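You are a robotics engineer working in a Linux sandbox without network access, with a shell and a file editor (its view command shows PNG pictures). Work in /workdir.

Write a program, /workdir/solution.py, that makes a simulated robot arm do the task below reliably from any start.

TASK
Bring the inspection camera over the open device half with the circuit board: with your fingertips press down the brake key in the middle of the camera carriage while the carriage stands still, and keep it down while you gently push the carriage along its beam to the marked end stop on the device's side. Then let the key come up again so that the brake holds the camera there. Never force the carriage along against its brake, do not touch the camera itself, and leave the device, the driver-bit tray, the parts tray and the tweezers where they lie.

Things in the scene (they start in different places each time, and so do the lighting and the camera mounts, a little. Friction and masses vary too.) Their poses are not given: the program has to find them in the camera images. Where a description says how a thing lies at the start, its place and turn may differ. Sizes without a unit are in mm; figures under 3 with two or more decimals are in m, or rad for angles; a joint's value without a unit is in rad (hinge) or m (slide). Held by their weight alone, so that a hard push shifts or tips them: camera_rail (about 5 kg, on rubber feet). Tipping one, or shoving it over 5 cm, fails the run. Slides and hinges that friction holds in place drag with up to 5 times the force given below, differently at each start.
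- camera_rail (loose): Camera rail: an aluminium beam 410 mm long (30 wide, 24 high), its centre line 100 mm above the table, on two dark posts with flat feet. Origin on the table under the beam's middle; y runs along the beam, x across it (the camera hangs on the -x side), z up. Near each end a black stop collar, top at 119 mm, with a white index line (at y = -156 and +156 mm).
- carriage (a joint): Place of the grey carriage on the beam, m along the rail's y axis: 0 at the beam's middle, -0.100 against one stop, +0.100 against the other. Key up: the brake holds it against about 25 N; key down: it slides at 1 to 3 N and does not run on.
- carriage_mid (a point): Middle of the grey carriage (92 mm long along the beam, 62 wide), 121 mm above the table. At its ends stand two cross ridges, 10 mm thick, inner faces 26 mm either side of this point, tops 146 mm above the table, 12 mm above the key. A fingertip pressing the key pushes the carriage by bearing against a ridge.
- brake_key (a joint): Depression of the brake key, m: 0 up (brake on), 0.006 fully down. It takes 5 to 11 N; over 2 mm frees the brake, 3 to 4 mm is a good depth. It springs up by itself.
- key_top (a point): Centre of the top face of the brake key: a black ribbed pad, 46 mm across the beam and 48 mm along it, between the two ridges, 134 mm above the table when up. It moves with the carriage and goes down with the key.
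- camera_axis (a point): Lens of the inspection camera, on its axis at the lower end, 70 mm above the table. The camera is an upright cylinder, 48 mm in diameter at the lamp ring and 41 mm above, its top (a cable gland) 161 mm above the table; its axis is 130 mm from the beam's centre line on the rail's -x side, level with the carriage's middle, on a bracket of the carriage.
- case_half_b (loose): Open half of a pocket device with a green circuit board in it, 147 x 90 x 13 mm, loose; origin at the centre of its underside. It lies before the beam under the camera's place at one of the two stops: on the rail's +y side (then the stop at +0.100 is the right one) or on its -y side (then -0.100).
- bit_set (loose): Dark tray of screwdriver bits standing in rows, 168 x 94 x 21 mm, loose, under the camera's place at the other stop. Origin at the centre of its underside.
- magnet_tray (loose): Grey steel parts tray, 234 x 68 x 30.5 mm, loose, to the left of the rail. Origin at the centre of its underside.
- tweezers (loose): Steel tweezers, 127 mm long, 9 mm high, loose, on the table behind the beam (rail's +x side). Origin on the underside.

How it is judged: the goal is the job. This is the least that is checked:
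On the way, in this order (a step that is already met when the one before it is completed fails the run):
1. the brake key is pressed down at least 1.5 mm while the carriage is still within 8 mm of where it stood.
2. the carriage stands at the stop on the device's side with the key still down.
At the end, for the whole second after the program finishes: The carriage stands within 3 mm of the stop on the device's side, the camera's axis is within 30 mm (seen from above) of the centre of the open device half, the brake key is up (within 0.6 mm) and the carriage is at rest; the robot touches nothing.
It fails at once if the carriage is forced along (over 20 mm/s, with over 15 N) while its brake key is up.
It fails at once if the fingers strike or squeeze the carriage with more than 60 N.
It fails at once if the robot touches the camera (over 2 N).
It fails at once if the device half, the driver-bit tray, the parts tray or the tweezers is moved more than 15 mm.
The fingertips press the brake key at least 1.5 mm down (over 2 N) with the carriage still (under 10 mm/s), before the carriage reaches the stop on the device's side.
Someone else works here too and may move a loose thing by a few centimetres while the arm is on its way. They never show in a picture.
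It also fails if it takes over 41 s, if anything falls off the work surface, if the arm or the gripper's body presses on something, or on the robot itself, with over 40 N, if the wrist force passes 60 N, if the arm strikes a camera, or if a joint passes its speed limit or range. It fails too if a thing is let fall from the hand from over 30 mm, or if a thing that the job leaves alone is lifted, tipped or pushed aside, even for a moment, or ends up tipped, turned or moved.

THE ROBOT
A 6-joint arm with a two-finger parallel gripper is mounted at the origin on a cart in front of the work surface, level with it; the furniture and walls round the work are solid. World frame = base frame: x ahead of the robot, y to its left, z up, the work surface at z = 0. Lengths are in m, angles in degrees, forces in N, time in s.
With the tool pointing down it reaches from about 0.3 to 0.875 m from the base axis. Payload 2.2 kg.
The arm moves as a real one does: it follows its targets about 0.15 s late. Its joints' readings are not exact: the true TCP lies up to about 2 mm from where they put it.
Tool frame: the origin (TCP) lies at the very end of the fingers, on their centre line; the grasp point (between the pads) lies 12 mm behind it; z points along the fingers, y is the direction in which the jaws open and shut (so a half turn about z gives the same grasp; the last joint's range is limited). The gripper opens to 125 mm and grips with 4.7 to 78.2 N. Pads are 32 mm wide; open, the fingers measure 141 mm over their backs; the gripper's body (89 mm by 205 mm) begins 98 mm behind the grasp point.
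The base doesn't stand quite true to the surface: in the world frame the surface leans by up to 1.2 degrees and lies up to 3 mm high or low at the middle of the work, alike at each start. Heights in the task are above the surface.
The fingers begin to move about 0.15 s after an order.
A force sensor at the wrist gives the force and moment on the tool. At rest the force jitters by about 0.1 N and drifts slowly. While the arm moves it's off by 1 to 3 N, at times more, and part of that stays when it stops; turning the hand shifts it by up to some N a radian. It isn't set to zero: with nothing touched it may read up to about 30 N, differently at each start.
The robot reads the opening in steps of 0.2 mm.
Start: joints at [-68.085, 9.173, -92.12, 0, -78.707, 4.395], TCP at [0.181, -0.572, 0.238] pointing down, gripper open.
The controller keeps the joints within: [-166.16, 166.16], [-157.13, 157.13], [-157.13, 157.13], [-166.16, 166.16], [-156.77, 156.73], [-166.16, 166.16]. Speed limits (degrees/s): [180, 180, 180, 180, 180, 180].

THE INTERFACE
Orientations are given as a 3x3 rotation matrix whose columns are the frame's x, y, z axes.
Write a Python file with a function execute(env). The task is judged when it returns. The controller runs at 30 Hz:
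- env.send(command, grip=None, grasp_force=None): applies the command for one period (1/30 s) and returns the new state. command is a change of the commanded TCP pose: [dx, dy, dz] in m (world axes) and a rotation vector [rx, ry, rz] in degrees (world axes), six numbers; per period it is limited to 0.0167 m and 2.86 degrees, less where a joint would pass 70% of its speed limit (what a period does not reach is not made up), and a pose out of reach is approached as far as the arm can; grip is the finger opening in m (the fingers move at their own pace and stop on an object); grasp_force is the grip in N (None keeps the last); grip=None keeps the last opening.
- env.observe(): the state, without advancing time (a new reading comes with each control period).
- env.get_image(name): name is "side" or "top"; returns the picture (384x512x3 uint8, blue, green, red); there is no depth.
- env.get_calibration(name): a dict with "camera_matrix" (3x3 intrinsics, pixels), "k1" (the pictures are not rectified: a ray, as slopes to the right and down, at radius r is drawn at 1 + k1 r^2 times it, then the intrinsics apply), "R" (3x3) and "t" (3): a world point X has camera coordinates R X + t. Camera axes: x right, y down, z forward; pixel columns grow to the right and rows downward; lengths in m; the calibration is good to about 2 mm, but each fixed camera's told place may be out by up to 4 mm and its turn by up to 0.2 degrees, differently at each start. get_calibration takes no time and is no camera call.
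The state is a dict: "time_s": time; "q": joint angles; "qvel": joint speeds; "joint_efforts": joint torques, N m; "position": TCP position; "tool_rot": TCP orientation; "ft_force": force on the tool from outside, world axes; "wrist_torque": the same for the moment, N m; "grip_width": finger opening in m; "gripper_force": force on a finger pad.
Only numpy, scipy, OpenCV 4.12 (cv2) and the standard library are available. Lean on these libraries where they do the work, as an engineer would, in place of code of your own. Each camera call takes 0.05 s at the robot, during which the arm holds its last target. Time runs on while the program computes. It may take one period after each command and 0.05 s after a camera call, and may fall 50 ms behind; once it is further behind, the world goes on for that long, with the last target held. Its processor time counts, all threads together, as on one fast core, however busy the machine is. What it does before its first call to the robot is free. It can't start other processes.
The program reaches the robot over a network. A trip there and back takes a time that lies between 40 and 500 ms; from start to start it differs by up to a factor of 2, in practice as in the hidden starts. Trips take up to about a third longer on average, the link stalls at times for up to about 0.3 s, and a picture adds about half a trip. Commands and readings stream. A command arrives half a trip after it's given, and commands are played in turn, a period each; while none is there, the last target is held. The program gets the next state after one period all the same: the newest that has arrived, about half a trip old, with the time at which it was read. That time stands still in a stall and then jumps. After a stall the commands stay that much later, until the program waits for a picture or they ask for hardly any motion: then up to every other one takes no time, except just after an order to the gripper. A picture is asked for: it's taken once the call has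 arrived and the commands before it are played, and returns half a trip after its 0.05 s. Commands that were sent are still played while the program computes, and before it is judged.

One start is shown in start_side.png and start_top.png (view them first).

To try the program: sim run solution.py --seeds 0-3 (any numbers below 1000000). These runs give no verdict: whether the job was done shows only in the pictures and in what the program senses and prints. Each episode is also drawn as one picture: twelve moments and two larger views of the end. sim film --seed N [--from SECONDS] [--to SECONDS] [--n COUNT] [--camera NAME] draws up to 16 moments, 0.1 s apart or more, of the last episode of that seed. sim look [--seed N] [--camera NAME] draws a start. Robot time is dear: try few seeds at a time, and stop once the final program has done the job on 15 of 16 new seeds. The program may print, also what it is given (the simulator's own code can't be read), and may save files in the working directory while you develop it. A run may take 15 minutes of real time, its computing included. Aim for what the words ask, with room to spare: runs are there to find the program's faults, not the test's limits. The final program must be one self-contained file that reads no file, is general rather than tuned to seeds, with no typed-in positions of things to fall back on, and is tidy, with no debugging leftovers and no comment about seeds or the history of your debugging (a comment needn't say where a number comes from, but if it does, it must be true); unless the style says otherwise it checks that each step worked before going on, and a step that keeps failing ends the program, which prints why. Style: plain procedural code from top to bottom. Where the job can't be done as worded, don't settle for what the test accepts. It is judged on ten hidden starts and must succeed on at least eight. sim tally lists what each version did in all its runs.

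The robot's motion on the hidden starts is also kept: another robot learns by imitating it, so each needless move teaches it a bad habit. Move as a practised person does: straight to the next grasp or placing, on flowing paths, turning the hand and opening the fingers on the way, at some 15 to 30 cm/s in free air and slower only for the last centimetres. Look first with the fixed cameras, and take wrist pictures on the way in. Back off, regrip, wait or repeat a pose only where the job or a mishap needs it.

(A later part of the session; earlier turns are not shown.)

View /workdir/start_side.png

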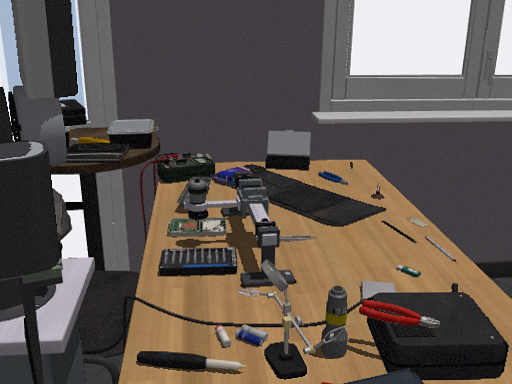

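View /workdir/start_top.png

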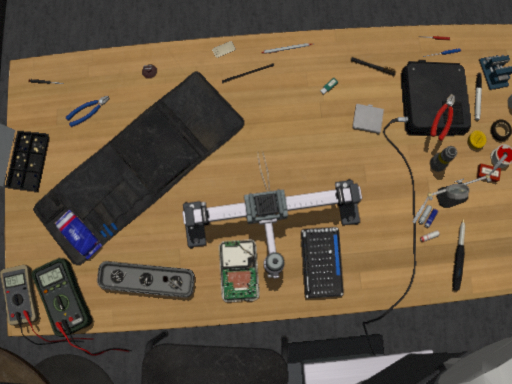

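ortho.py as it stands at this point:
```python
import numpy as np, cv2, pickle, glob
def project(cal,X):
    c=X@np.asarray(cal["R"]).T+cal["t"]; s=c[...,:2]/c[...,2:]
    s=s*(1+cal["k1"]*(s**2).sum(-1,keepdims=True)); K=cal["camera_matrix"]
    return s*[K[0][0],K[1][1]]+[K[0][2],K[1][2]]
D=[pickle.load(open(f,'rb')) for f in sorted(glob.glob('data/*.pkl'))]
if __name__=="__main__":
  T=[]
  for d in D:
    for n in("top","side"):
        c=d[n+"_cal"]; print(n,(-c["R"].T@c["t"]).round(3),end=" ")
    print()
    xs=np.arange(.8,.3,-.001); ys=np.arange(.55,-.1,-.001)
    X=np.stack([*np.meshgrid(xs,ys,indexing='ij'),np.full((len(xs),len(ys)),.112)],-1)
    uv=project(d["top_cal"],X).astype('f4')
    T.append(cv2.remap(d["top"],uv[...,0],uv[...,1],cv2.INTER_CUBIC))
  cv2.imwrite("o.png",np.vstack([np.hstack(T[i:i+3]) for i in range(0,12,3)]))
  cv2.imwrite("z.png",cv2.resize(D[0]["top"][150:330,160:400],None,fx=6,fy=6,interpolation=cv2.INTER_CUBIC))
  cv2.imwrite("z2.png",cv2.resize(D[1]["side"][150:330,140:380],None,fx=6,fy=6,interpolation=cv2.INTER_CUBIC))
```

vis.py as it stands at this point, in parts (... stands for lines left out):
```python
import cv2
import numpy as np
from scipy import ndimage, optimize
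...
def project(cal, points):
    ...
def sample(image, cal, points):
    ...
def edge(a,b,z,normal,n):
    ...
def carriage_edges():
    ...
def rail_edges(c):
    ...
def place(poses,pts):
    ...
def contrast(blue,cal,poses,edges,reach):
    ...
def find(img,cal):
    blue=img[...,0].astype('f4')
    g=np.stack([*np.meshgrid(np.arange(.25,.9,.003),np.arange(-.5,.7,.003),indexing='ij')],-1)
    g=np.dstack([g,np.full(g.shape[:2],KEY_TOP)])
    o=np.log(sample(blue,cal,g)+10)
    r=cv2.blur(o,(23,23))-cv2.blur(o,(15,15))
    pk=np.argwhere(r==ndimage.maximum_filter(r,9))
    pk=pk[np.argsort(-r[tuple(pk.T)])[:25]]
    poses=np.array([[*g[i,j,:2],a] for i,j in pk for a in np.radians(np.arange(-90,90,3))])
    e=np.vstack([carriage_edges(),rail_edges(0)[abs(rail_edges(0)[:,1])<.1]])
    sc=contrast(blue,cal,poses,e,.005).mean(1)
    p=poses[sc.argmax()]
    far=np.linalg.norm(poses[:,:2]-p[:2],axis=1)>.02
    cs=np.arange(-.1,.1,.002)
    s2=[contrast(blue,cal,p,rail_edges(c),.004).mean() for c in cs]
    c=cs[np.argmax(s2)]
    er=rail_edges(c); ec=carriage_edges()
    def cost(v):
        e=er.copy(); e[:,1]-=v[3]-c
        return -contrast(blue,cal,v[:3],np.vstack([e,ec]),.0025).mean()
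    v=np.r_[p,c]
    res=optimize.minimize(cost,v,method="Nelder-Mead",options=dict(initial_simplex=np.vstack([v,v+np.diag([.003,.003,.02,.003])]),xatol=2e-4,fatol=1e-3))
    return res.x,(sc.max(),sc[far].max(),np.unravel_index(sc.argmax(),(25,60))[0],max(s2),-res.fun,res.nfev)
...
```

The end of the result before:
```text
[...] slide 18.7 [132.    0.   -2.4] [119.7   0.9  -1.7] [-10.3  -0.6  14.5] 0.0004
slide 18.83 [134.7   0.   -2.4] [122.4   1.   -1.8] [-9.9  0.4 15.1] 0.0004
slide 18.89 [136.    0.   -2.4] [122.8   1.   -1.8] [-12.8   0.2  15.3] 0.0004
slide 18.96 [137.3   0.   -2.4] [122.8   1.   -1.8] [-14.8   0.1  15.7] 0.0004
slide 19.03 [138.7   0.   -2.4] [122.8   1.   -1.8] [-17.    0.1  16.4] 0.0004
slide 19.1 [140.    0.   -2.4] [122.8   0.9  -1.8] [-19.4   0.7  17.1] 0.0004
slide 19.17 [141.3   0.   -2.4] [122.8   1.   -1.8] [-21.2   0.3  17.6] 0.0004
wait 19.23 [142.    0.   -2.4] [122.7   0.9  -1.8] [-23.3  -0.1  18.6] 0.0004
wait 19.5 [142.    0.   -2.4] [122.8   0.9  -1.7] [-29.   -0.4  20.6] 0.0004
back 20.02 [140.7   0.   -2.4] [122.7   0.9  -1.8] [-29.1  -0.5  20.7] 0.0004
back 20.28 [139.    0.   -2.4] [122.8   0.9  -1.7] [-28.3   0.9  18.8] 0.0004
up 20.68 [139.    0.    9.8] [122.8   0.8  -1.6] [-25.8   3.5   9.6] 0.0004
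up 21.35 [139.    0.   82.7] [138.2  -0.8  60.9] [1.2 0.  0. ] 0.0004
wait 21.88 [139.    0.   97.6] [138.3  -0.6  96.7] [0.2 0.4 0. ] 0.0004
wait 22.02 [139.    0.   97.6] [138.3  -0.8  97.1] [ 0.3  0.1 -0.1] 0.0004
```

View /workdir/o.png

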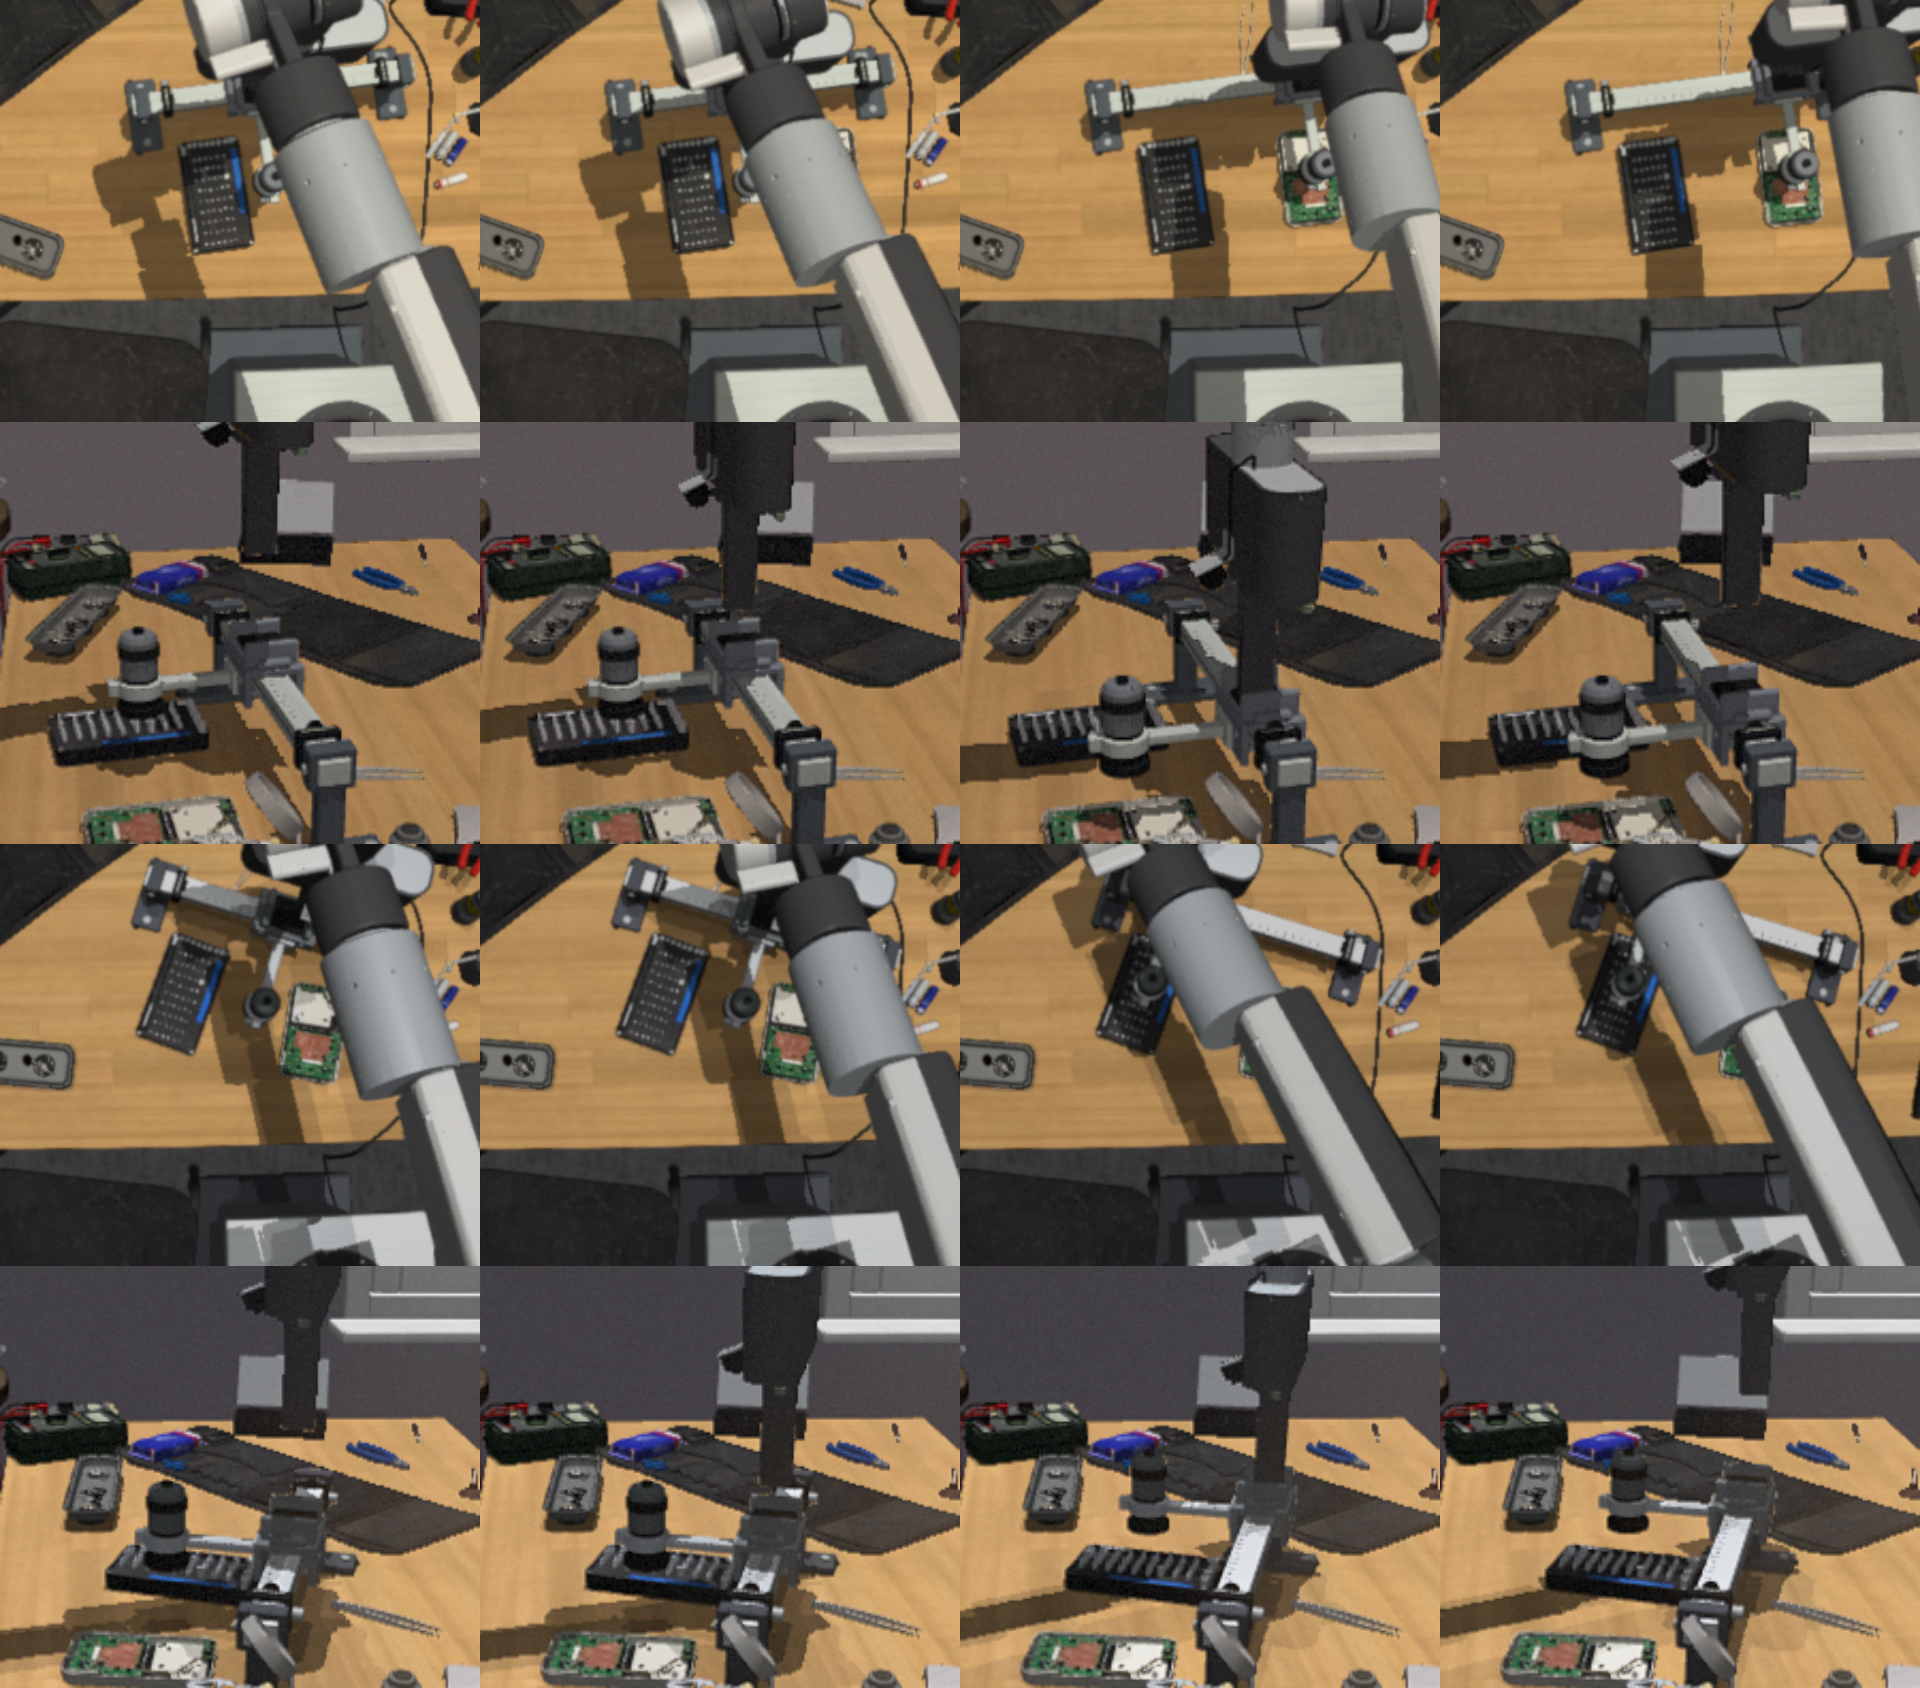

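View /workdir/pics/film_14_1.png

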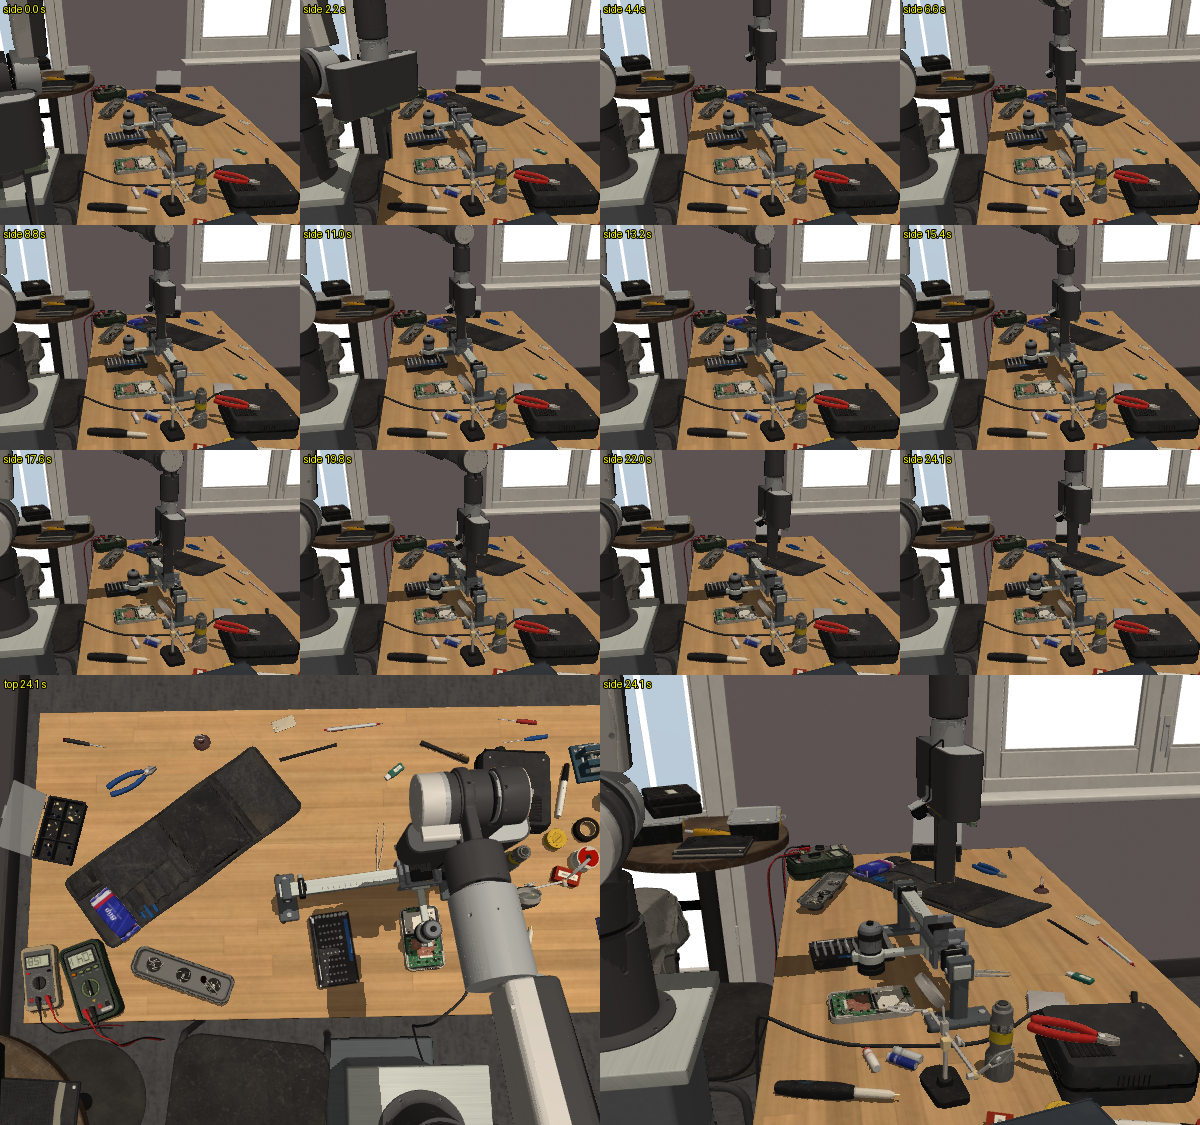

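```bash
cd /workdir; cat > solution.py <<'E'
"""Slide the inspection camera over the open device half.

Find the rail and the device in the top picture, fly the shut fingers over the
brake key, look again in case the rail was moved, press the key, push the
carriage until the stop is felt, and lift the fingers off.

Lengths are in m, forces in N. A rail pose is (x, y, yaw, slide): the key's
place in the world, the rail's turn, and the carriage's place on the beam.
"""
import cv2
import numpy as np
from scipy import ndimage, optimize
from scipy.spatial.transform import Rotation

DT = 1 / 30
UP = np.array([0.0, 0.0, 1.0])

# Geometry of the scene.
KEY_TOP = 0.134
BEAM_TOP = 0.112
STOP = 0.100
BOARD_TOP = 0.010
SURFACE_SLOPE = np.array([0.002, -0.0147, 0.0])  # dz/dx, dz/dy, measured by sliding the bottomed key

# Places of the fingertips relative to the key's top.
HOVER = 0.045
TOWARD_RIDGE = 0.005
PRESS_DEPTH = 0.004
DEEP_PRESS_DEPTH = 0.0055

# Speeds, m/s.
FLY_SPEED = 0.30
SLIDE_SPEED = 0.08
CREEP_SPEED = 0.015
PRESS_SPEED = 0.012

# Forces.
GRIP_FORCE = 30.0
TOUCH_FORCE = 2.5
MAX_PRESS_FORCE = 20.0
STOP_FORCE = 4.0  # rise above the carriage's drag
MAX_PUSH_FORCE = 25.0

TRIES = 3


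# ---------------------------------------------------------------- vision

def sample(image, cal, points):
    """Image values at a 2-D array of world points."""
    cam = points.astype(np.float32) @ np.float32(cal["R"]).T + np.float32(cal["t"])
    right, down = cam[..., 0] / cam[..., 2], cam[..., 1] / cam[..., 2]
    bend = 1 + np.float32(cal["k1"]) * (right * right + down * down)
    k = np.float32(cal["camera_matrix"])
    return cv2.remap(image, k[0, 0] * bend * right + k[0, 2], k[1, 1] * bend * down + k[1, 2],
                     cv2.INTER_LINEAR, borderMode=cv2.BORDER_REPLICATE)


def to_world(poses, points):
    """Points of the carriage's frame in the world, one row for each pose."""
    x, y, yaw = np.atleast_2d(poses).astype(np.float32).T[:3, :, None]
    px, py, pz = np.float32(points).T
    cos, sin = np.cos(yaw), np.sin(yaw)
    return np.stack(np.broadcast_arrays(x + cos * px - sin * py, y + sin * px + cos * py, pz), -1)


def grid(*axes):
    return np.stack(np.meshgrid(*axes, indexing="ij"), -1)


def edge(start, end, height, toward_bright, count):
    """Rows of (point, direction to the brighter side) along a level edge."""
    return np.c_[np.linspace(start, end, count), np.full(count, height),
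                 np.tile([*toward_bright, 0], (count, 1))]


def carriage_edges():
    """The black key, the camera's bracket and the beam next to the carriage."""
    rows = []
    for s in (-1, 1):
        rows += [edge((s * 0.023, -0.018), (s * 0.023, 0.018), KEY_TOP, (s, 0), 5),
                 edge((-0.018, s * 0.024), (0.018, s * 0.024), KEY_TOP, (0, s), 5),
                 edge((-0.050, s * 0.008), (-0.095, s * 0.008), 0.108, (0, -s), 5),
                 edge((s * 0.015, 0.056), (s * 0.015, 0.092), BEAM_TOP, (-s, 0), 4),
                 edge((s * 0.015, -0.056), (s * 0.015, -0.092), BEAM_TOP, (-s, 0), 4)]
    return np.vstack(rows)


def end_edges():
    """The stop collars and the posts on the bright beam, in the rail's frame."""
    return np.vstack([edge((-0.010, s * y), (0.010, s * y), 0.115, (0, s * bright), 5)
                      for s in (-1, 1) for y, bright in ((0.149, -1), (0.163, 1), (0.182, -1))])


def beam_edges(slide):
    """The beam's sides where the carriage leaves them bare, in the rail's frame."""
    rows = np.vstack([edge((s * 0.015, -0.14), (s * 0.015, 0.14), BEAM_TOP, (-s, 0), 24)
                      for s in (-1, 1)])
    return rows[abs(rows[:, 1] - slide) > 0.053]


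def seen_from_carriage(edges, slide):
    return edges - [0, slide, 0, 0, 0, 0]


def all_edges(slide):
    fixed = np.vstack([beam_edges(slide), end_edges()])
    return np.vstack([carriage_edges(), seen_from_carriage(fixed, slide)])


def edge_fit(blue, cal, poses, edges, reach):
    """For each pose, the mean contrast (-1 to 1) across the edges, sampled `reach` to either side."""
    bright = sample(blue, cal, to_world(poses, edges[:, :3] + reach * edges[:, 3:]))
    dark = sample(blue, cal, to_world(poses, edges[:, :3] - reach * edges[:, 3:]))
    return np.tanh(3 * (bright - dark) / (bright + dark + 20)).mean(axis=1)


def maximise(score, guess):
    """Polish a pose, with or without its slide, to the nearest peak of the score."""
    steps = np.diag([0.003, 0.003, 0.02, 0.003][:len(guess)])
    result = optimize.minimize(
        lambda pose: -score(pose)[0], guess, method="Nelder-Mead",
        options={"initial_simplex": np.vstack([guess, guess + steps]), "xatol": 2e-4, "fatol": 1e-3})
    return result.x, -result.fun


def find_rail(picture, cal):
    """The rail's pose from an unobstructed top picture, or None."""
    blue = np.float32(picture[..., 0])  # aluminium stands out from wood best in blue

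    # Dark patches of the key's size, anywhere in reach, are tried at every turn.
    places = grid(np.arange(0.25, 0.9, 0.003), np.arange(-0.7, 0.7, 0.003), [KEY_TOP])[:, :, 0]
    plan = np.log(sample(blue, cal, places) + 10)
    darkness = cv2.blur(plan, (23, 23)) - cv2.blur(plan, (15, 15))
    peaks = darkness == ndimage.maximum_filter(darkness, 9)
    patches = places[peaks][np.argsort(-darkness[peaks])[:80]]
    poses = np.array([[x, y, yaw] for x, y, _ in patches for yaw in np.radians(np.arange(-90, 90, 3))])
    carriage, ends = carriage_edges(), end_edges()
    pose = poses[edge_fit(blue, cal, poses, carriage, 0.005).argmax()]
    pose, _ = maximise(lambda p: edge_fit(blue, cal, p, carriage, 0.003), pose)

    # The collars tell where the carriage stands on the beam.
    slide = max(np.arange(-STOP, STOP + 0.001, 0.002),
                key=lambda s: edge_fit(blue, cal, pose, seen_from_carriage(ends, s), 0.004)[0])
    fixed = np.vstack([beam_edges(slide), ends])
    pose, fit = maximise(
        lambda p: edge_fit(blue, cal, p, np.vstack([carriage, seen_from_carriage(fixed, p[3])]), 0.0025),
        np.r_[pose, slide])
    return pose if fit > 0.55 else None


def follow_rail(picture, cal, rail):
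    """The rail's pose near a known one, with the arm hiding part of it, or None."""
    blue = np.float32(picture[..., 0])
    edges = all_edges(rail[3])
    shifts = np.linspace(-0.06, 0.06, 21)
    poses = rail[:3] + grid(shifts, shifts, np.radians(np.arange(-15, 16, 3))).reshape(-1, 3)
    best = poses[np.argsort(-edge_fit(blue, cal, poses, edges, 0.005))[:4]]
    pose, fit = max((maximise(lambda p: edge_fit(blue, cal, p, edges, 0.0025), guess)
                     for guess in [rail[:3], *best]), key=lambda found: found[1])
    if fit < 0.22:
        return None
    moved = np.linalg.norm(pose[:2] - rail[:2]) > 0.003 or abs(pose[2] - rail[2]) > np.radians(1.5)
    return np.r_[pose, rail[3]] if moved else rail


def find_device_side(picture, cal, rail):
    """+1 or -1: the end of the rail at which the green board lies, or None."""
    green_area = {}
    for side in (-1, 1):
        spots = grid(np.arange(-0.23, -0.04, 0.003),
                     side * np.arange(0.03, 0.18, 0.003) - rail[3], [BOARD_TOP]).reshape(-1, 3)
        b, g, r = np.float32(sample(picture, cal, to_world(rail, spots))[0]).T
        green_area[side] = np.count_nonzero((g > 1.25 * r + 5) & (g > 1.1 * b + 5)) * 0.003 ** 2
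    side = max(green_area, key=green_area.get)
    return side if green_area[side] > max(4e-4, 3 * green_area[-side]) else None


def beam_direction(rail):
    return np.array([-np.sin(rail[2]), np.cos(rail[2]), 0.0])


def press_point(rail, side):
    """Where to land on the key: a little toward the ridge that will be pushed."""
    return np.r_[rail[:2], KEY_TOP] + side * TOWARD_RIDGE * beam_direction(rail)


# ---------------------------------------------------------------- motion
# `target` holds the commanded pose of the TCP: "position" and "rotation".

def step(env, target, shift, turn=(0.0, 0.0, 0.0)):
    """Shift and turn the commanded pose for one period, fingers shut."""
    target["position"] = target["position"] + shift
    target["rotation"] = Rotation.from_rotvec(turn, degrees=True) * target["rotation"]
    return env.send(np.r_[shift, turn], grip=0.0, grasp_force=GRIP_FORCE)


def glide(env, target, controls, speed, rotation=None):
    """Follow the Bezier curve through the given control points, easing in and out."""
    curve = np.array([target["position"], *controls])[:, None]
    blend = np.linspace(0, 1, 200)[:, None]
    while len(curve) > 1:
        curve = (1 - blend) * curve[:-1] + blend * curve[1:]
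    curve = curve[0]
    arc = np.r_[0, np.cumsum(np.linalg.norm(np.diff(curve, axis=0), axis=1))]

    cruise = np.ones(int(arc[-1] / speed / DT) + 1)
    shares = np.convolve(cruise, np.hanning(int(np.clip(len(cruise), 8, 24)))[1:-1])
    shares /= shares.sum()
    turn = np.zeros(3)
    if rotation is not None:
        turn = (rotation * target["rotation"].inv()).as_rotvec(degrees=True)
    for share, done in zip(shares, np.cumsum(shares)):
        point = np.array([np.interp(done * arc[-1], arc, axis) for axis in curve.T])
        step(env, target, point - target["position"], share * turn)


def hand_rotation(rail):
    """Pointing down, the backs of the fingers facing the ridges."""
    jaw_axis = -beam_direction(rail)
    return Rotation.from_matrix(np.c_[np.cross(jaw_axis, -UP), jaw_axis, -UP])


def fly_over_key(env, target, rail, side):
    """Cross the table at the present height or above and curve down to the hover."""
    start, hover = target["position"], press_point(rail, side) + HOVER * UP
    above = np.r_[hover[:2], max(start[2], hover[2]) + 0.01]
    glide(env, target, [(start + above) / 2, above, above, hover], FLY_SPEED, hand_rotation(rail))


def press_key(env, target, point):
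    """Go down onto the key and press it in.

    Returns the height of the key's top and the force reading in free air, or None
    if the fingers met nothing, or something that does not give.
    """
    free_readings = [env.observe()["ft_force"]]
    key_height, speed = None, 0.0
    for _ in range(int(5 / DT)):
        state = env.observe()
        height = state["position"][2]
        zero = np.median(free_readings[-20:], axis=0)
        load = (state["ft_force"] - zero)[2]
        if load > MAX_PRESS_FORCE or height < point[2] - 0.015:
            return None

        if load < TOUCH_FORCE:
            key_height = None
            free_readings.append(state["ft_force"])
        elif key_height is None:
            key_height = height + 0.001  # the key has given about this much by the time it is felt

        if key_height is None:
            clearance = max(0.0, target["position"][2] - point[2] - 0.010)
            speed = min(speed + 0.5 * DT, PRESS_SPEED + 4.0 * clearance)
        elif height < key_height - PRESS_DEPTH + 0.0005:
            return key_height, zero
        else:
            speed = min(PRESS_SPEED, 0.002 + 2.0 * (height - key_height + PRESS_DEPTH))

        # Near the key, a command far ahead of the arm would build up force unseen.
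        ahead = height < point[2] + 0.012 and height - target["position"][2] > 0.008
        step(env, target, -UP * (0.0 if ahead else speed) * DT)
    return None


def push_to_stop(env, target, origin, direction, travel, zero):
    """Push the carriage until the stop is felt about `travel` from `origin`; True if it was.

    The fingertips keep the origin's height above the leaning surface. They may slip on
    the key as far as the ridge, so they can go somewhat further than the carriage.
    """
    slope = SURFACE_SLOPE @ direction
    hold = (env.observe()["ft_force"] - zero)[2]
    log, speed, trim = [], 0.0, 0.0
    for _ in range(int(8 / DT)):
        state = env.observe()
        force = state["ft_force"] - zero
        push, gone = -force @ direction, (state["position"] - origin) @ direction
        log.append((state["time_s"], gone, push))
        if gone > travel - 0.003 and is_blocked(np.array(log), travel):
            return True
        if push > MAX_PUSH_FORCE or gone > travel + 0.030:
            return False

        sent = (target["position"] - origin) @ direction
        braking = np.sqrt(CREEP_SPEED ** 2 + 2 * 0.15 * max(0.0, travel - 0.002 - sent))
        speed = min(speed + 0.15 * DT, SLIDE_SPEED, braking)
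        advance = 0.0 if sent > travel and sent - gone > 0.018 else speed * DT

        # Go deeper if the key's push fades, and higher if it bottoms out.
        trim += 0.003 * DT * (int(force[2] > hold + 8.0) - int(force[2] < 0.6 * hold))
        height_error = origin[2] + slope * gone + trim - state["position"][2]
        step(env, target, advance * direction + (slope * advance + 1.5 * DT * height_error) * UP)
    return False


def is_blocked(log, travel):
    """Whether the fingers stand still while pushing clearly harder than the carriage drags."""
    times, gone, push = log.T
    sliding = push[gone < travel - 0.003][-15:]
    drag = np.median(sliding) if len(sliding) else 0.0
    recent_advance = gone[-1] - np.interp(times[-1] - 0.12, times, gone)
    return push[-1] > drag + STOP_FORCE and recent_advance < 0.0006


def unloaded(env, target, direction):
    """The commanded position with nearly all of the push along the beam taken off."""
    lead = (target["position"] - env.observe()["position"]) @ direction
    return target["position"] - max(0.0, lead - 0.001) * direction


def lift_off(env, target, direction):
    """Ease off the push and rise straight out from between the ridges."""
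    eased = unloaded(env, target, direction)
    glide(env, target, [eased], 0.05)
    glide(env, target, [eased + 0.06 * UP], 0.15)


# ---------------------------------------------------------------- the job

def execute(env):
    cal = env.get_calibration("top")
    state = env.observe()
    target = {"position": np.array(state["position"]),
              "rotation": Rotation.from_matrix(state["tool_rot"])}

    # Find the rail, and the stop on the device's side.
    for _ in range(TRIES):
        picture = env.get_image("top")
        rail = find_rail(picture, cal)
        side = None if rail is None else find_device_side(picture, cal, rail)
        if side is not None:
            break
    else:
        print("Stopped: cannot find the", "camera rail." if rail is None else "device's green board.")
        return

    # Fly over the key, see whether the rail has been moved meanwhile, and press the key.
    fly_over_key(env, target, rail, side)
    for _ in range(TRIES):
        seen = follow_rail(env.get_image("top"), cal, rail)
        if seen is None:
            trouble = "the rail is no longer to be seen under the arm."
            continue
        if seen is not rail:
            rail = seen
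            print("The rail has been moved; following it.")
            glide(env, target, [press_point(rail, side) + (HOVER - 0.01) * UP], 0.15, hand_rotation(rail))
        pressed = press_key(env, target, press_point(rail, side))
        if pressed is not None:
            break
        trouble = "the fingertips do not get the brake key down."
        glide(env, target, [np.r_[target["position"][:2], KEY_TOP + HOVER]], 0.15)
    else:
        print("Stopped:", trouble)
        return
    key_height, zero = pressed

    # Push the carriage to the stop; if it jams on the way, press deeper and go on.
    direction = side * beam_direction(rail)
    travel = STOP - side * rail[3]
    key = np.r_[env.observe()["position"][:2], key_height]
    arrived = push_to_stop(env, target, key - PRESS_DEPTH * UP, direction, travel, zero)
    if not arrived:
        print("The stop was not felt; pressing the key deeper.")
        deeper = unloaded(env, target, direction) - (DEEP_PRESS_DEPTH - PRESS_DEPTH) * UP
        glide(env, target, [deeper], 0.02)
        arrived = push_to_stop(env, target, key - DEEP_PRESS_DEPTH * UP, direction, travel, zero)

    # Let the key come up, and check that the hand is free.
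    lift_off(env, target, direction)
    for _ in range(int(1 / DT)):
        state = step(env, target, np.zeros(3))
        if np.linalg.norm(state["position"] - target["position"]) < 0.005:
            break
    if not arrived:
        print("Stopped: the carriage does not reach the stop on the device's side.")
    elif state["position"][2] < key_height + 0.03 or np.linalg.norm(state["ft_force"] - zero) > 6.0:
        print("Stopped: the hand has not come free of the carriage.")
    else:
        print("Done: the carriage stands at the stop on the device's side and the key is released.")
E
cat > mkdev.sh <<'E'
cat solution.py > dev.py; cat >> dev.py <<'X'

import pickle as _pk, time as _tm
_ex=execute; _LOG=dict(L=[],I=[],calls=[]); _ph=["-"]
def _wrap(n):
    f=globals()[n]
    def g(*a,**k):
        o=_ph[0]; _ph[0]=n; r=f(*a,**k); _ph[0]=o
        _LOG["calls"].append((n,[np.copy(x) for x in a[2:]],r)); return r
    globals()[n]=g
for _n in "find_rail follow_rail find_device_side fly_over_key press_key push_to_stop lift_off".split(): _wrap(_n)
_st=step
def step(env,t,*a):
    s=_st(env,t,*a); _LOG["L"].append((_ph[0],t["position"].copy(),s)); return s
class _E:
    def __init__(s,e): s.e=e
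    def __getattr__(s,n): return getattr(s.e,n)
    def get_image(s,n):
        i=s.e.get_image(n); _LOG["I"].append(i); return i
def execute(env):
    _ex(_E(env)); _LOG["cal"]=env.get_calibration("top"); _LOG["sc"]=env.get_calibration("side")
    _LOG["end"]=(env.get_image("top"),env.get_image("side"))
    n="%d"%(_tm.time_ns()//1000%10**11); print("log",n); _pk.dump(_LOG,open("/workdir/logs/%s.pkl"%n,"wb"))
X
E
mkdir -p logs; sh mkdev.sh
cat > t1.py <<'E'
import solution as S,pickle,glob,time,numpy as np
from ortho import D
np.set_printoptions(suppress=True,precision=4)
for d in D:
    t=time.time(); r=S.find_rail(d["top"],d["top_cal"]); print(r,S.find_device_side(d["top"],d["top_cal"],r),round(time.time()-t,2))
for f in glob.glob("probe/*"):
    d=pickle.load(open(f,'rb')); r=S.find_rail(d["I"][0][1],d["cal"])
    for k in range(4):
        t=time.time(); q=S.follow_rail(d["I"][2][1],d["cal"],r+np.r_[np.random.uniform(-1,1,3)*[.04,.04,.2],0]); print(q-r,round(time.time()-t,2))
E
python3 t1.py
```

```text
[ 0.5817  0.0437 -0.0519 -0.0407] -1 0.06
[0.5536 0.132  0.118  0.0258] -1 0.05
[0.5445 0.1851 0.2582 0.0171] -1 0.05
[0.5578 0.1718 0.4849 0.009 ] -1 0.05
[ 0.5733  0.1808 -0.0776  0.0268] -1 0.05
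[0.5286 0.2123 0.4866 0.0431] 1 0.05
[0.5236 0.2719 0.36   0.0276] -1 0.05
[ 0.584   0.0737 -0.3112 -0.0051] -1 0.05
[0.603  0.1126 0.0111 0.0229] -1 0.05
[ 0.5237  0.2012  0.1664 -0.0271] 1 0.05
[ 0.544   0.202   0.0809 -0.0333] 1 0.05
[ 0.5743  0.0678  0.0845 -0.0184] 1 0.05
[-0.0002 -0.0001  0.0007  0.    ] 0.08
[-0.     -0.0001 -0.0004  0.    ] 0.07
[ 0.0001 -0.0001 -0.      0.    ] 0.05
[-0.0001 -0.0001  0.      0.    ] 0.07
[0.0004 0.0002 0.0024 0.    ] 0.06
[0.0003 0.0002 0.0021 0.    ] 0.07
[0.0003 0.0002 0.0021 0.    ] 0.06
[0.0003 0.0002 0.0026 0.    ] 0.07
```

```bash
cd /workdir; sim run dev.py --seeds 0-3
cat > an.py <<'E'
import pickle,glob,sys,numpy as np,cv2, solution as S
np.set_printoptions(suppress=True,precision=1,linewidth=200)
fs=sorted(glob.glob("logs/*.pkl"))[-int(sys.argv[1]):]; verbose=sys.argv[2:]
T=[]
for f in fs:
    d=pickle.load(open(f,'rb')); C={n:(a,r) for n,a,r in d["calls"]}; L=d["L"]
    r0=C["find_rail"][1]; r=C["follow_rail"][1]
    if "push_to_stop" not in C: print(f,"NO PUSH",d["calls"]); continue
    (o,u,tr,z),ok=C["push_to_stop"]; kh=C["press_key"][1][0]; B=np.array([u,np.cross(u,[0,0,1]),[0,0,1]])
    P=[(B@(s["position"]-o),B@(s["ft_force"]-z),s["time_s"]) for t,c,s in L if t=="push_to_stop"]
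    p=np.array([x[0] for x in P]); F=np.array([x[1] for x in P]); dep=kh-(o[2]+p[:,2]-p[:,0]*(S.SURFACE_SLOPE@u))
    A=np.array([B@(s["ft_force"]-z) for t,c,s in L if t in("push_to_stop","lift_off","press_key")])
    lo=np.array([B@(s["position"]-o) for t,c,s in L if t=="lift_off"]); lo=lo[lo[:,2]<.005]
    print(f[-9:-4],"key",r[:2]*1e3,"yaw %.0f"%np.degrees(r[2]),"moved",(r-r0)[:3]*[1e3,1e3,57],"h-plane %.1f"%((kh-.134-S.SURFACE_SLOPE@o)*1e3),"T %.0f over %.1f"%(tr*1e3,(p[-1,0]-tr)*1e3),"dep %.1f..%.1f"%(dep.min()*1e3,dep.max()*1e3),"Fz %.1f..%.1f"%(F[:,2].min(),F[:,2].max()),"drag %.1f pk %.1f"%(-np.median(F[:,0]),-A[:,0].min()),"back %.1f"%((lo[:,0].min()-p[-1,0])*1e3),"lat %.1f"%abs(F[:,1]).max(),ok,"t %.1f"%L[-1][2]["time_s"])
    if f[-9:-4] in verbose or "all" in verbose:
        for i,(t,c,s) in enumerate(L):
            if i%(3 if t!="fly_over_key" else 15)==0: print("  ",t[:6],"%.2f"%s["time_s"],B@(c-o)*1e3,B@(s["position"]-o)*1e3,B@(s["ft_force"]-z))
    e=np.r_[r[:2]+u[:2]*tr,r[2]]; from ortho import project
    def crop(im,cal,P,w,h,k):
        m=project(cal,np.array(P)).astype(int); im=cv2.copyMakeBorder(im,200,200,200,200,0); return cv2.resize(im[200+m[1]-h:200+m[1]+h,200+m[0]-w:200+m[0]+w],None,fx=k,fy=k,interpolation=cv2.INTER_CUBIC)
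    T.append(np.hstack([crop(d["I"][-1],d["cal"],[r[0]-.04,r[1],.1],120,75,2),crop(d["end"][0],d["cal"],[r[0]-.04,r[1],.1],120,75,2),crop(d["end"][1],d["sc"],[e[0]-.05,e[1],.1],70,50,3)]))
if T: cv2.imwrite("o.png",np.vstack(T[-8:]))
E
python3 an.py 4; python3 an.py 1 all
```

```text
seed 0: ran (9.52 s)
  peaks (forces smoothed over 0.04 s; joint_speed as a share of its limit): {'wrist_N': 14.46, 'joint_speed': 0.2}
  printed:
    Done: the carriage stands at the stop on the device's side and the key is released.
    log 25978595418
seed 1: ran (10.97 s)
  peaks (forces smoothed over 0.04 s; joint_speed as a share of its limit): {'wrist_N': 15.73, 'joint_speed': 0.22}
  printed:
    Done: the carriage stands at the stop on the device's side and the key is released.
    log 25980266454
seed 2: ran (10.77 s)
  peaks (forces smoothed over 0.04 s; joint_speed as a share of its limit): {'wrist_N': 13.68, 'joint_speed': 0.23}
  printed:
    Done: the carriage stands at the stop on the device's side and the key is released.
    log 25982024656
seed 3: ran (10.87 s)
  peaks (forces smoothed over 0.04 s; joint_speed as a share of its limit): {'wrist_N': 14.57, 'joint_speed': 0.23}
  printed:
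    Done: the carriage stands at the stop on the device's side and the key is released.
    log 25981425955
seed 0 drawn, picture: /workdir/pics/film_18_0.png
seed 1 drawn, picture: /workdir/pics/film_18_1.png
seed 2 drawn, picture: /workdir/pics/film_18_2.png
seed 3 drawn, picture: /workdir/pics/film_18_3.png
4 run
95418 key [581.7  43.7] yaw -3 moved [0. 0. 0.] h-plane 6.4 T 59 over -1.0 dep 3.7..5.0 Fz 9.9..11.6 drag 2.6 pk 9.9 back -0.1 lat 4.8 True t 7.9
66454 key [553.6 132. ] yaw 7 moved [0. 0. 0.] h-plane 6.3 T 126 over 0.6 dep 3.6..5.1 Fz 9.0..11.4 drag 4.0 pk 12.0 back -0.2 lat 5.6 True t 9.3
25955 key [557.8 171.8] yaw 28 moved [0. 0. 0.] h-plane 6.4 T 109 over -0.8 dep 3.7..5.4 Fz 9.2..11.2 drag 4.1 pk 10.7 back 0.0 lat 2.8 True t 9.3
24656 key [544.5 185.1] yaw 15 moved [0. 0. 0.] h-plane 6.3 T 117 over -1.5 dep 3.7..5.1 Fz 9.7..11.9 drag 1.6 pk 9.1 back -0.2 lat 4.0 True t 9.2
24656 key [544.5 185.1] yaw 15 moved [0. 0. 0.] h-plane 6.3 T 117 over -1.5 dep 3.7..5.1 Fz 9.7..11.9 drag 1.6 pk 9.1 back -0.2 lat 4.0 True t 9.2
   fly_ov 0.24 [633.6 543.5 103.5] [633.6 543.6 103.6] [ 2.4 -0.1  0.2]
   fly_ov 0.75 [591.1 507.1 104.2] [619.3 532.1 104.2] [ 3.8  0.6 -0.4]
   fly_ov 1.24 [479.6 411.4 105.9] [525.2 448.7 107.4] [ 2.2 -0.2  0.2]
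   fly_ov 1.75 [367.  314.7 107.6] [410.5 350.2 109.5] [ 2.6 -0.1 -0.2]
   fly_ov 2.24 [254.3 217.9 108.7] [299.4 255.1 110.9] [0.7 0.2 0.6]
   fly_ov 2.74 [141.7 121.2 108. ] [185.7 161.2 110.2] [-0.2 -1.3 -1.3]
   fly_ov 3.24 [29.7 25.2 96.8] [ 73.4  65.  105.8] [ 2.1 -0.1 -0.4]
   fly_ov 3.75 [-0.4 -0.7 44.5] [ 0.2  1.7 56.1] [-0.5 -0.1  0.2]
   press_ 4.08 [-0.4 -0.7 40.9] [ 0.  -0.2 45.9] [ 0.4 -0.1  0.3]
   press_ 4.18 [-0.4 -0.7 32.6] [ 0.1 -0.7 44.6] [-0.4  0.7  1.2]
   press_ 4.28 [-0.4 -0.7 23.4] [ 0.1 -0.9 40.2] [-0.1 -0.5  1.4]
   press_ 4.38 [-0.4 -0.7 17.4] [ 0.2  0.  30.4] [-0.2  0.9 -0.2]
   press_ 4.47 [-0.4 -0.7 13.5] [ 0.3  0.9 22.4] [-0.8  0.8  0.2]
   press_ 4.58 [-0.4 -0.7 11. ] [ 0.3  0.7 16.6] [-0.   0.1  0.1]
   press_ 4.68 [-0.4 -0.7  9.3] [ 0.2  0.3 13.4] [0.3 0.2 0.5]
   press_ 4.78 [-0.4 -0.7  8.1] [ 0.   0.1 11.5] [ 0.2 -0.6 -0.1]
   press_ 4.88 [-0.4 -0.7  6.9] [-0.   0.   9.8] [ 0.4 -0.3  0.2]
   press_ 4.97 [-0.4 -0.7  5.7] [-0.1 -0.   8.5] [ 0.2  0.3 -0.2]
   press_ 5.08 [-0.4 -0.7  4.5] [-0.1  0.   7.3] [-0.  -0.1 -0. ]
   press_ 5.17 [-0.4 -0.7  3.3] [-0.1  0.   6. ] [ 0.1  0.1 -0. ]
   press_ 5.28 [-0.4 -0.7  2.1] [-0.1  0.1  4.6] [0.1 0.1 0.4]
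   press_ 5.38 [-0.4 -0.7  0.9] [-0.1  0.1  3.5] [-0.2  0.3  1. ]
   press_ 5.48 [-0.4 -0.7 -0.2] [-0.   0.1  2.7] [-0.4  1.   3.3]
   press_ 5.58 [-0.4 -0.7 -0.9] [-0.   0.   1.8] [-0.6  1.9  6. ]
   press_ 5.67 [-0.4 -0.7 -1.4] [-0.   0.   1.2] [-0.1  1.9  7.3]
   press_ 5.78 [-0.4 -0.7 -1.8] [ 0.  -0.   0.7] [-0.2  2.4  8.9]
   press_ 5.88 [-0.4 -0.7 -2.1] [0.  0.  0.4] [-0.   2.6  9.6]
   push_t 5.97 [ 0.6 -0.7 -2.1] [0.  0.  0.2] [-0.2  2.8 10.1]
   push_t 6.08 [ 3.1 -0.7 -2.1] [ 0. -0.  0.] [-0.1  2.9 10.7]
   push_t 6.18 [ 7.1 -0.7 -2.1] [ 0.1 -0.  -0. ] [-1.9  3.1 10.8]
   push_t 6.28 [12.6 -0.7 -2. ] [ 2.1 -0.  -0.2] [-1.9  3.1 10.5]
   push_t 6.38 [19.6 -0.7 -1.8] [ 6.2  0.  -0.4] [-2.4  3.  10.1]
   push_t 6.47 [27.6 -0.7 -1.6] [11.4  0.  -0.7] [-2.4  2.2 11.1]
   push_t 6.58 [35.6 -0.7 -1.3] [18.3  0.  -0.6] [-1.6  2.4  9.8]
   push_t 6.67 [43.6 -0.7 -1.1] [26.1  0.  -0.5] [-1.6  3.6  9.9]
   push_t 6.78 [51.6 -0.7 -0.8] [34.8  0.  -0.3] [-1.8  2.9 10.3]
   push_t 6.88 [59.6 -0.7 -0.6] [42.8  0.  -0.3] [-1.3  2.9 11.6]
   push_t 6.98 [67.6 -0.7 -0.3] [50.9  0.1 -0.2] [-1.2  2.6 11.2]
   push_t 7.08 [75.6 -0.7 -0.1] [58.2  0.1 -0.2] [-1.9  2.1 10.5]
   push_t 7.17 [83.6 -0.7  0.2] [66.2  0.2  0.1] [-1.7  1.7 10.5]
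   push_t 7.28 [91.6 -0.7  0.4] [74.3  0.2  0.7] [-0.8  2.8 11.9]
   push_t 7.38 [99.4 -0.7  0.6] [82.3  0.2  0.9] [-2.1  2.9 11.1]
   push_t 7.47 [105.9  -0.7   0.7] [90.3  0.2  1.1] [-1.   2.6 10.9]
   push_t 7.58 [110.9  -0.7   0.8] [98.   0.2  1.3] [-1.   2.1 11.2]
   push_t 7.67 [114.2  -0.7   0.9] [104.4   0.2   1.4] [-0.8  2.3 10.9]
   push_t 7.78 [116.   -0.7   1. ] [109.4   0.2   1.5] [-1.7  2.9 10.2]
   push_t 7.88 [117.5  -0.7   1. ] [112.7   0.2   1.5] [-0.9  3.  10.7]
   push_t 7.98 [119.   -0.7   1. ] [114.8   0.3   1.6] [-1.6  2.7 10.9]
   push_t 8.07 [120.5  -0.7   1.1] [115.5   0.3   1.6] [-4.1  2.6 11. ]
   lift_o 8.18 [121.4  -0.7   1.1] [115.6   0.3   1.4] [-6.2  2.5 10.7]
   lift_o 8.28 [119.   -0.7   1.1] [115.7   0.3   1.3] [-8.8  2.4 10.6]
   lift_o 8.38 [116.7  -0.7   1.1] [115.7   0.3   1.2] [-8.6  2.5 10.4]
   lift_o 8.47 [116.6  -0.7   1.4] [115.6   0.3   1.3] [-5.2  2.4 10.5]
   lift_o 8.58 [116.6  -0.7   5.2] [115.5   0.2   1.4] [-3.3  2.9 10.4]
   lift_o 8.68 [116.6  -0.7  15.3] [115.5   0.3   1.9] [-3.   1.1  9.6]
   lift_o 8.78 [116.6  -0.7  28.8] [115.4   0.4   4.9] [-1.9 -0.9  1.4]
   lift_o 8.88 [116.6  -0.7  42.6] [116.4   2.8  14.2] [ 0.2  1.2 -1.4]
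   lift_o 8.98 [116.6  -0.7  54.4] [116.5   0.6  29.5] [0.3 0.5 0.5]
   lift_o 9.07 [116.6  -0.7  60.2] [116.6  -0.4  43.1] [0.4 0.5 0.5]
   lift_o 9.18 [116.6  -0.7  61.1] [116.8  -0.9  55. ] [ 0.3 -0.8  0.3]
```

View /workdir/pics/film_18_3.png

```bash
cd /workdir; python3 an.py 4 >/dev/null; cp o.png o4.png
```

View /workdir/o4.png

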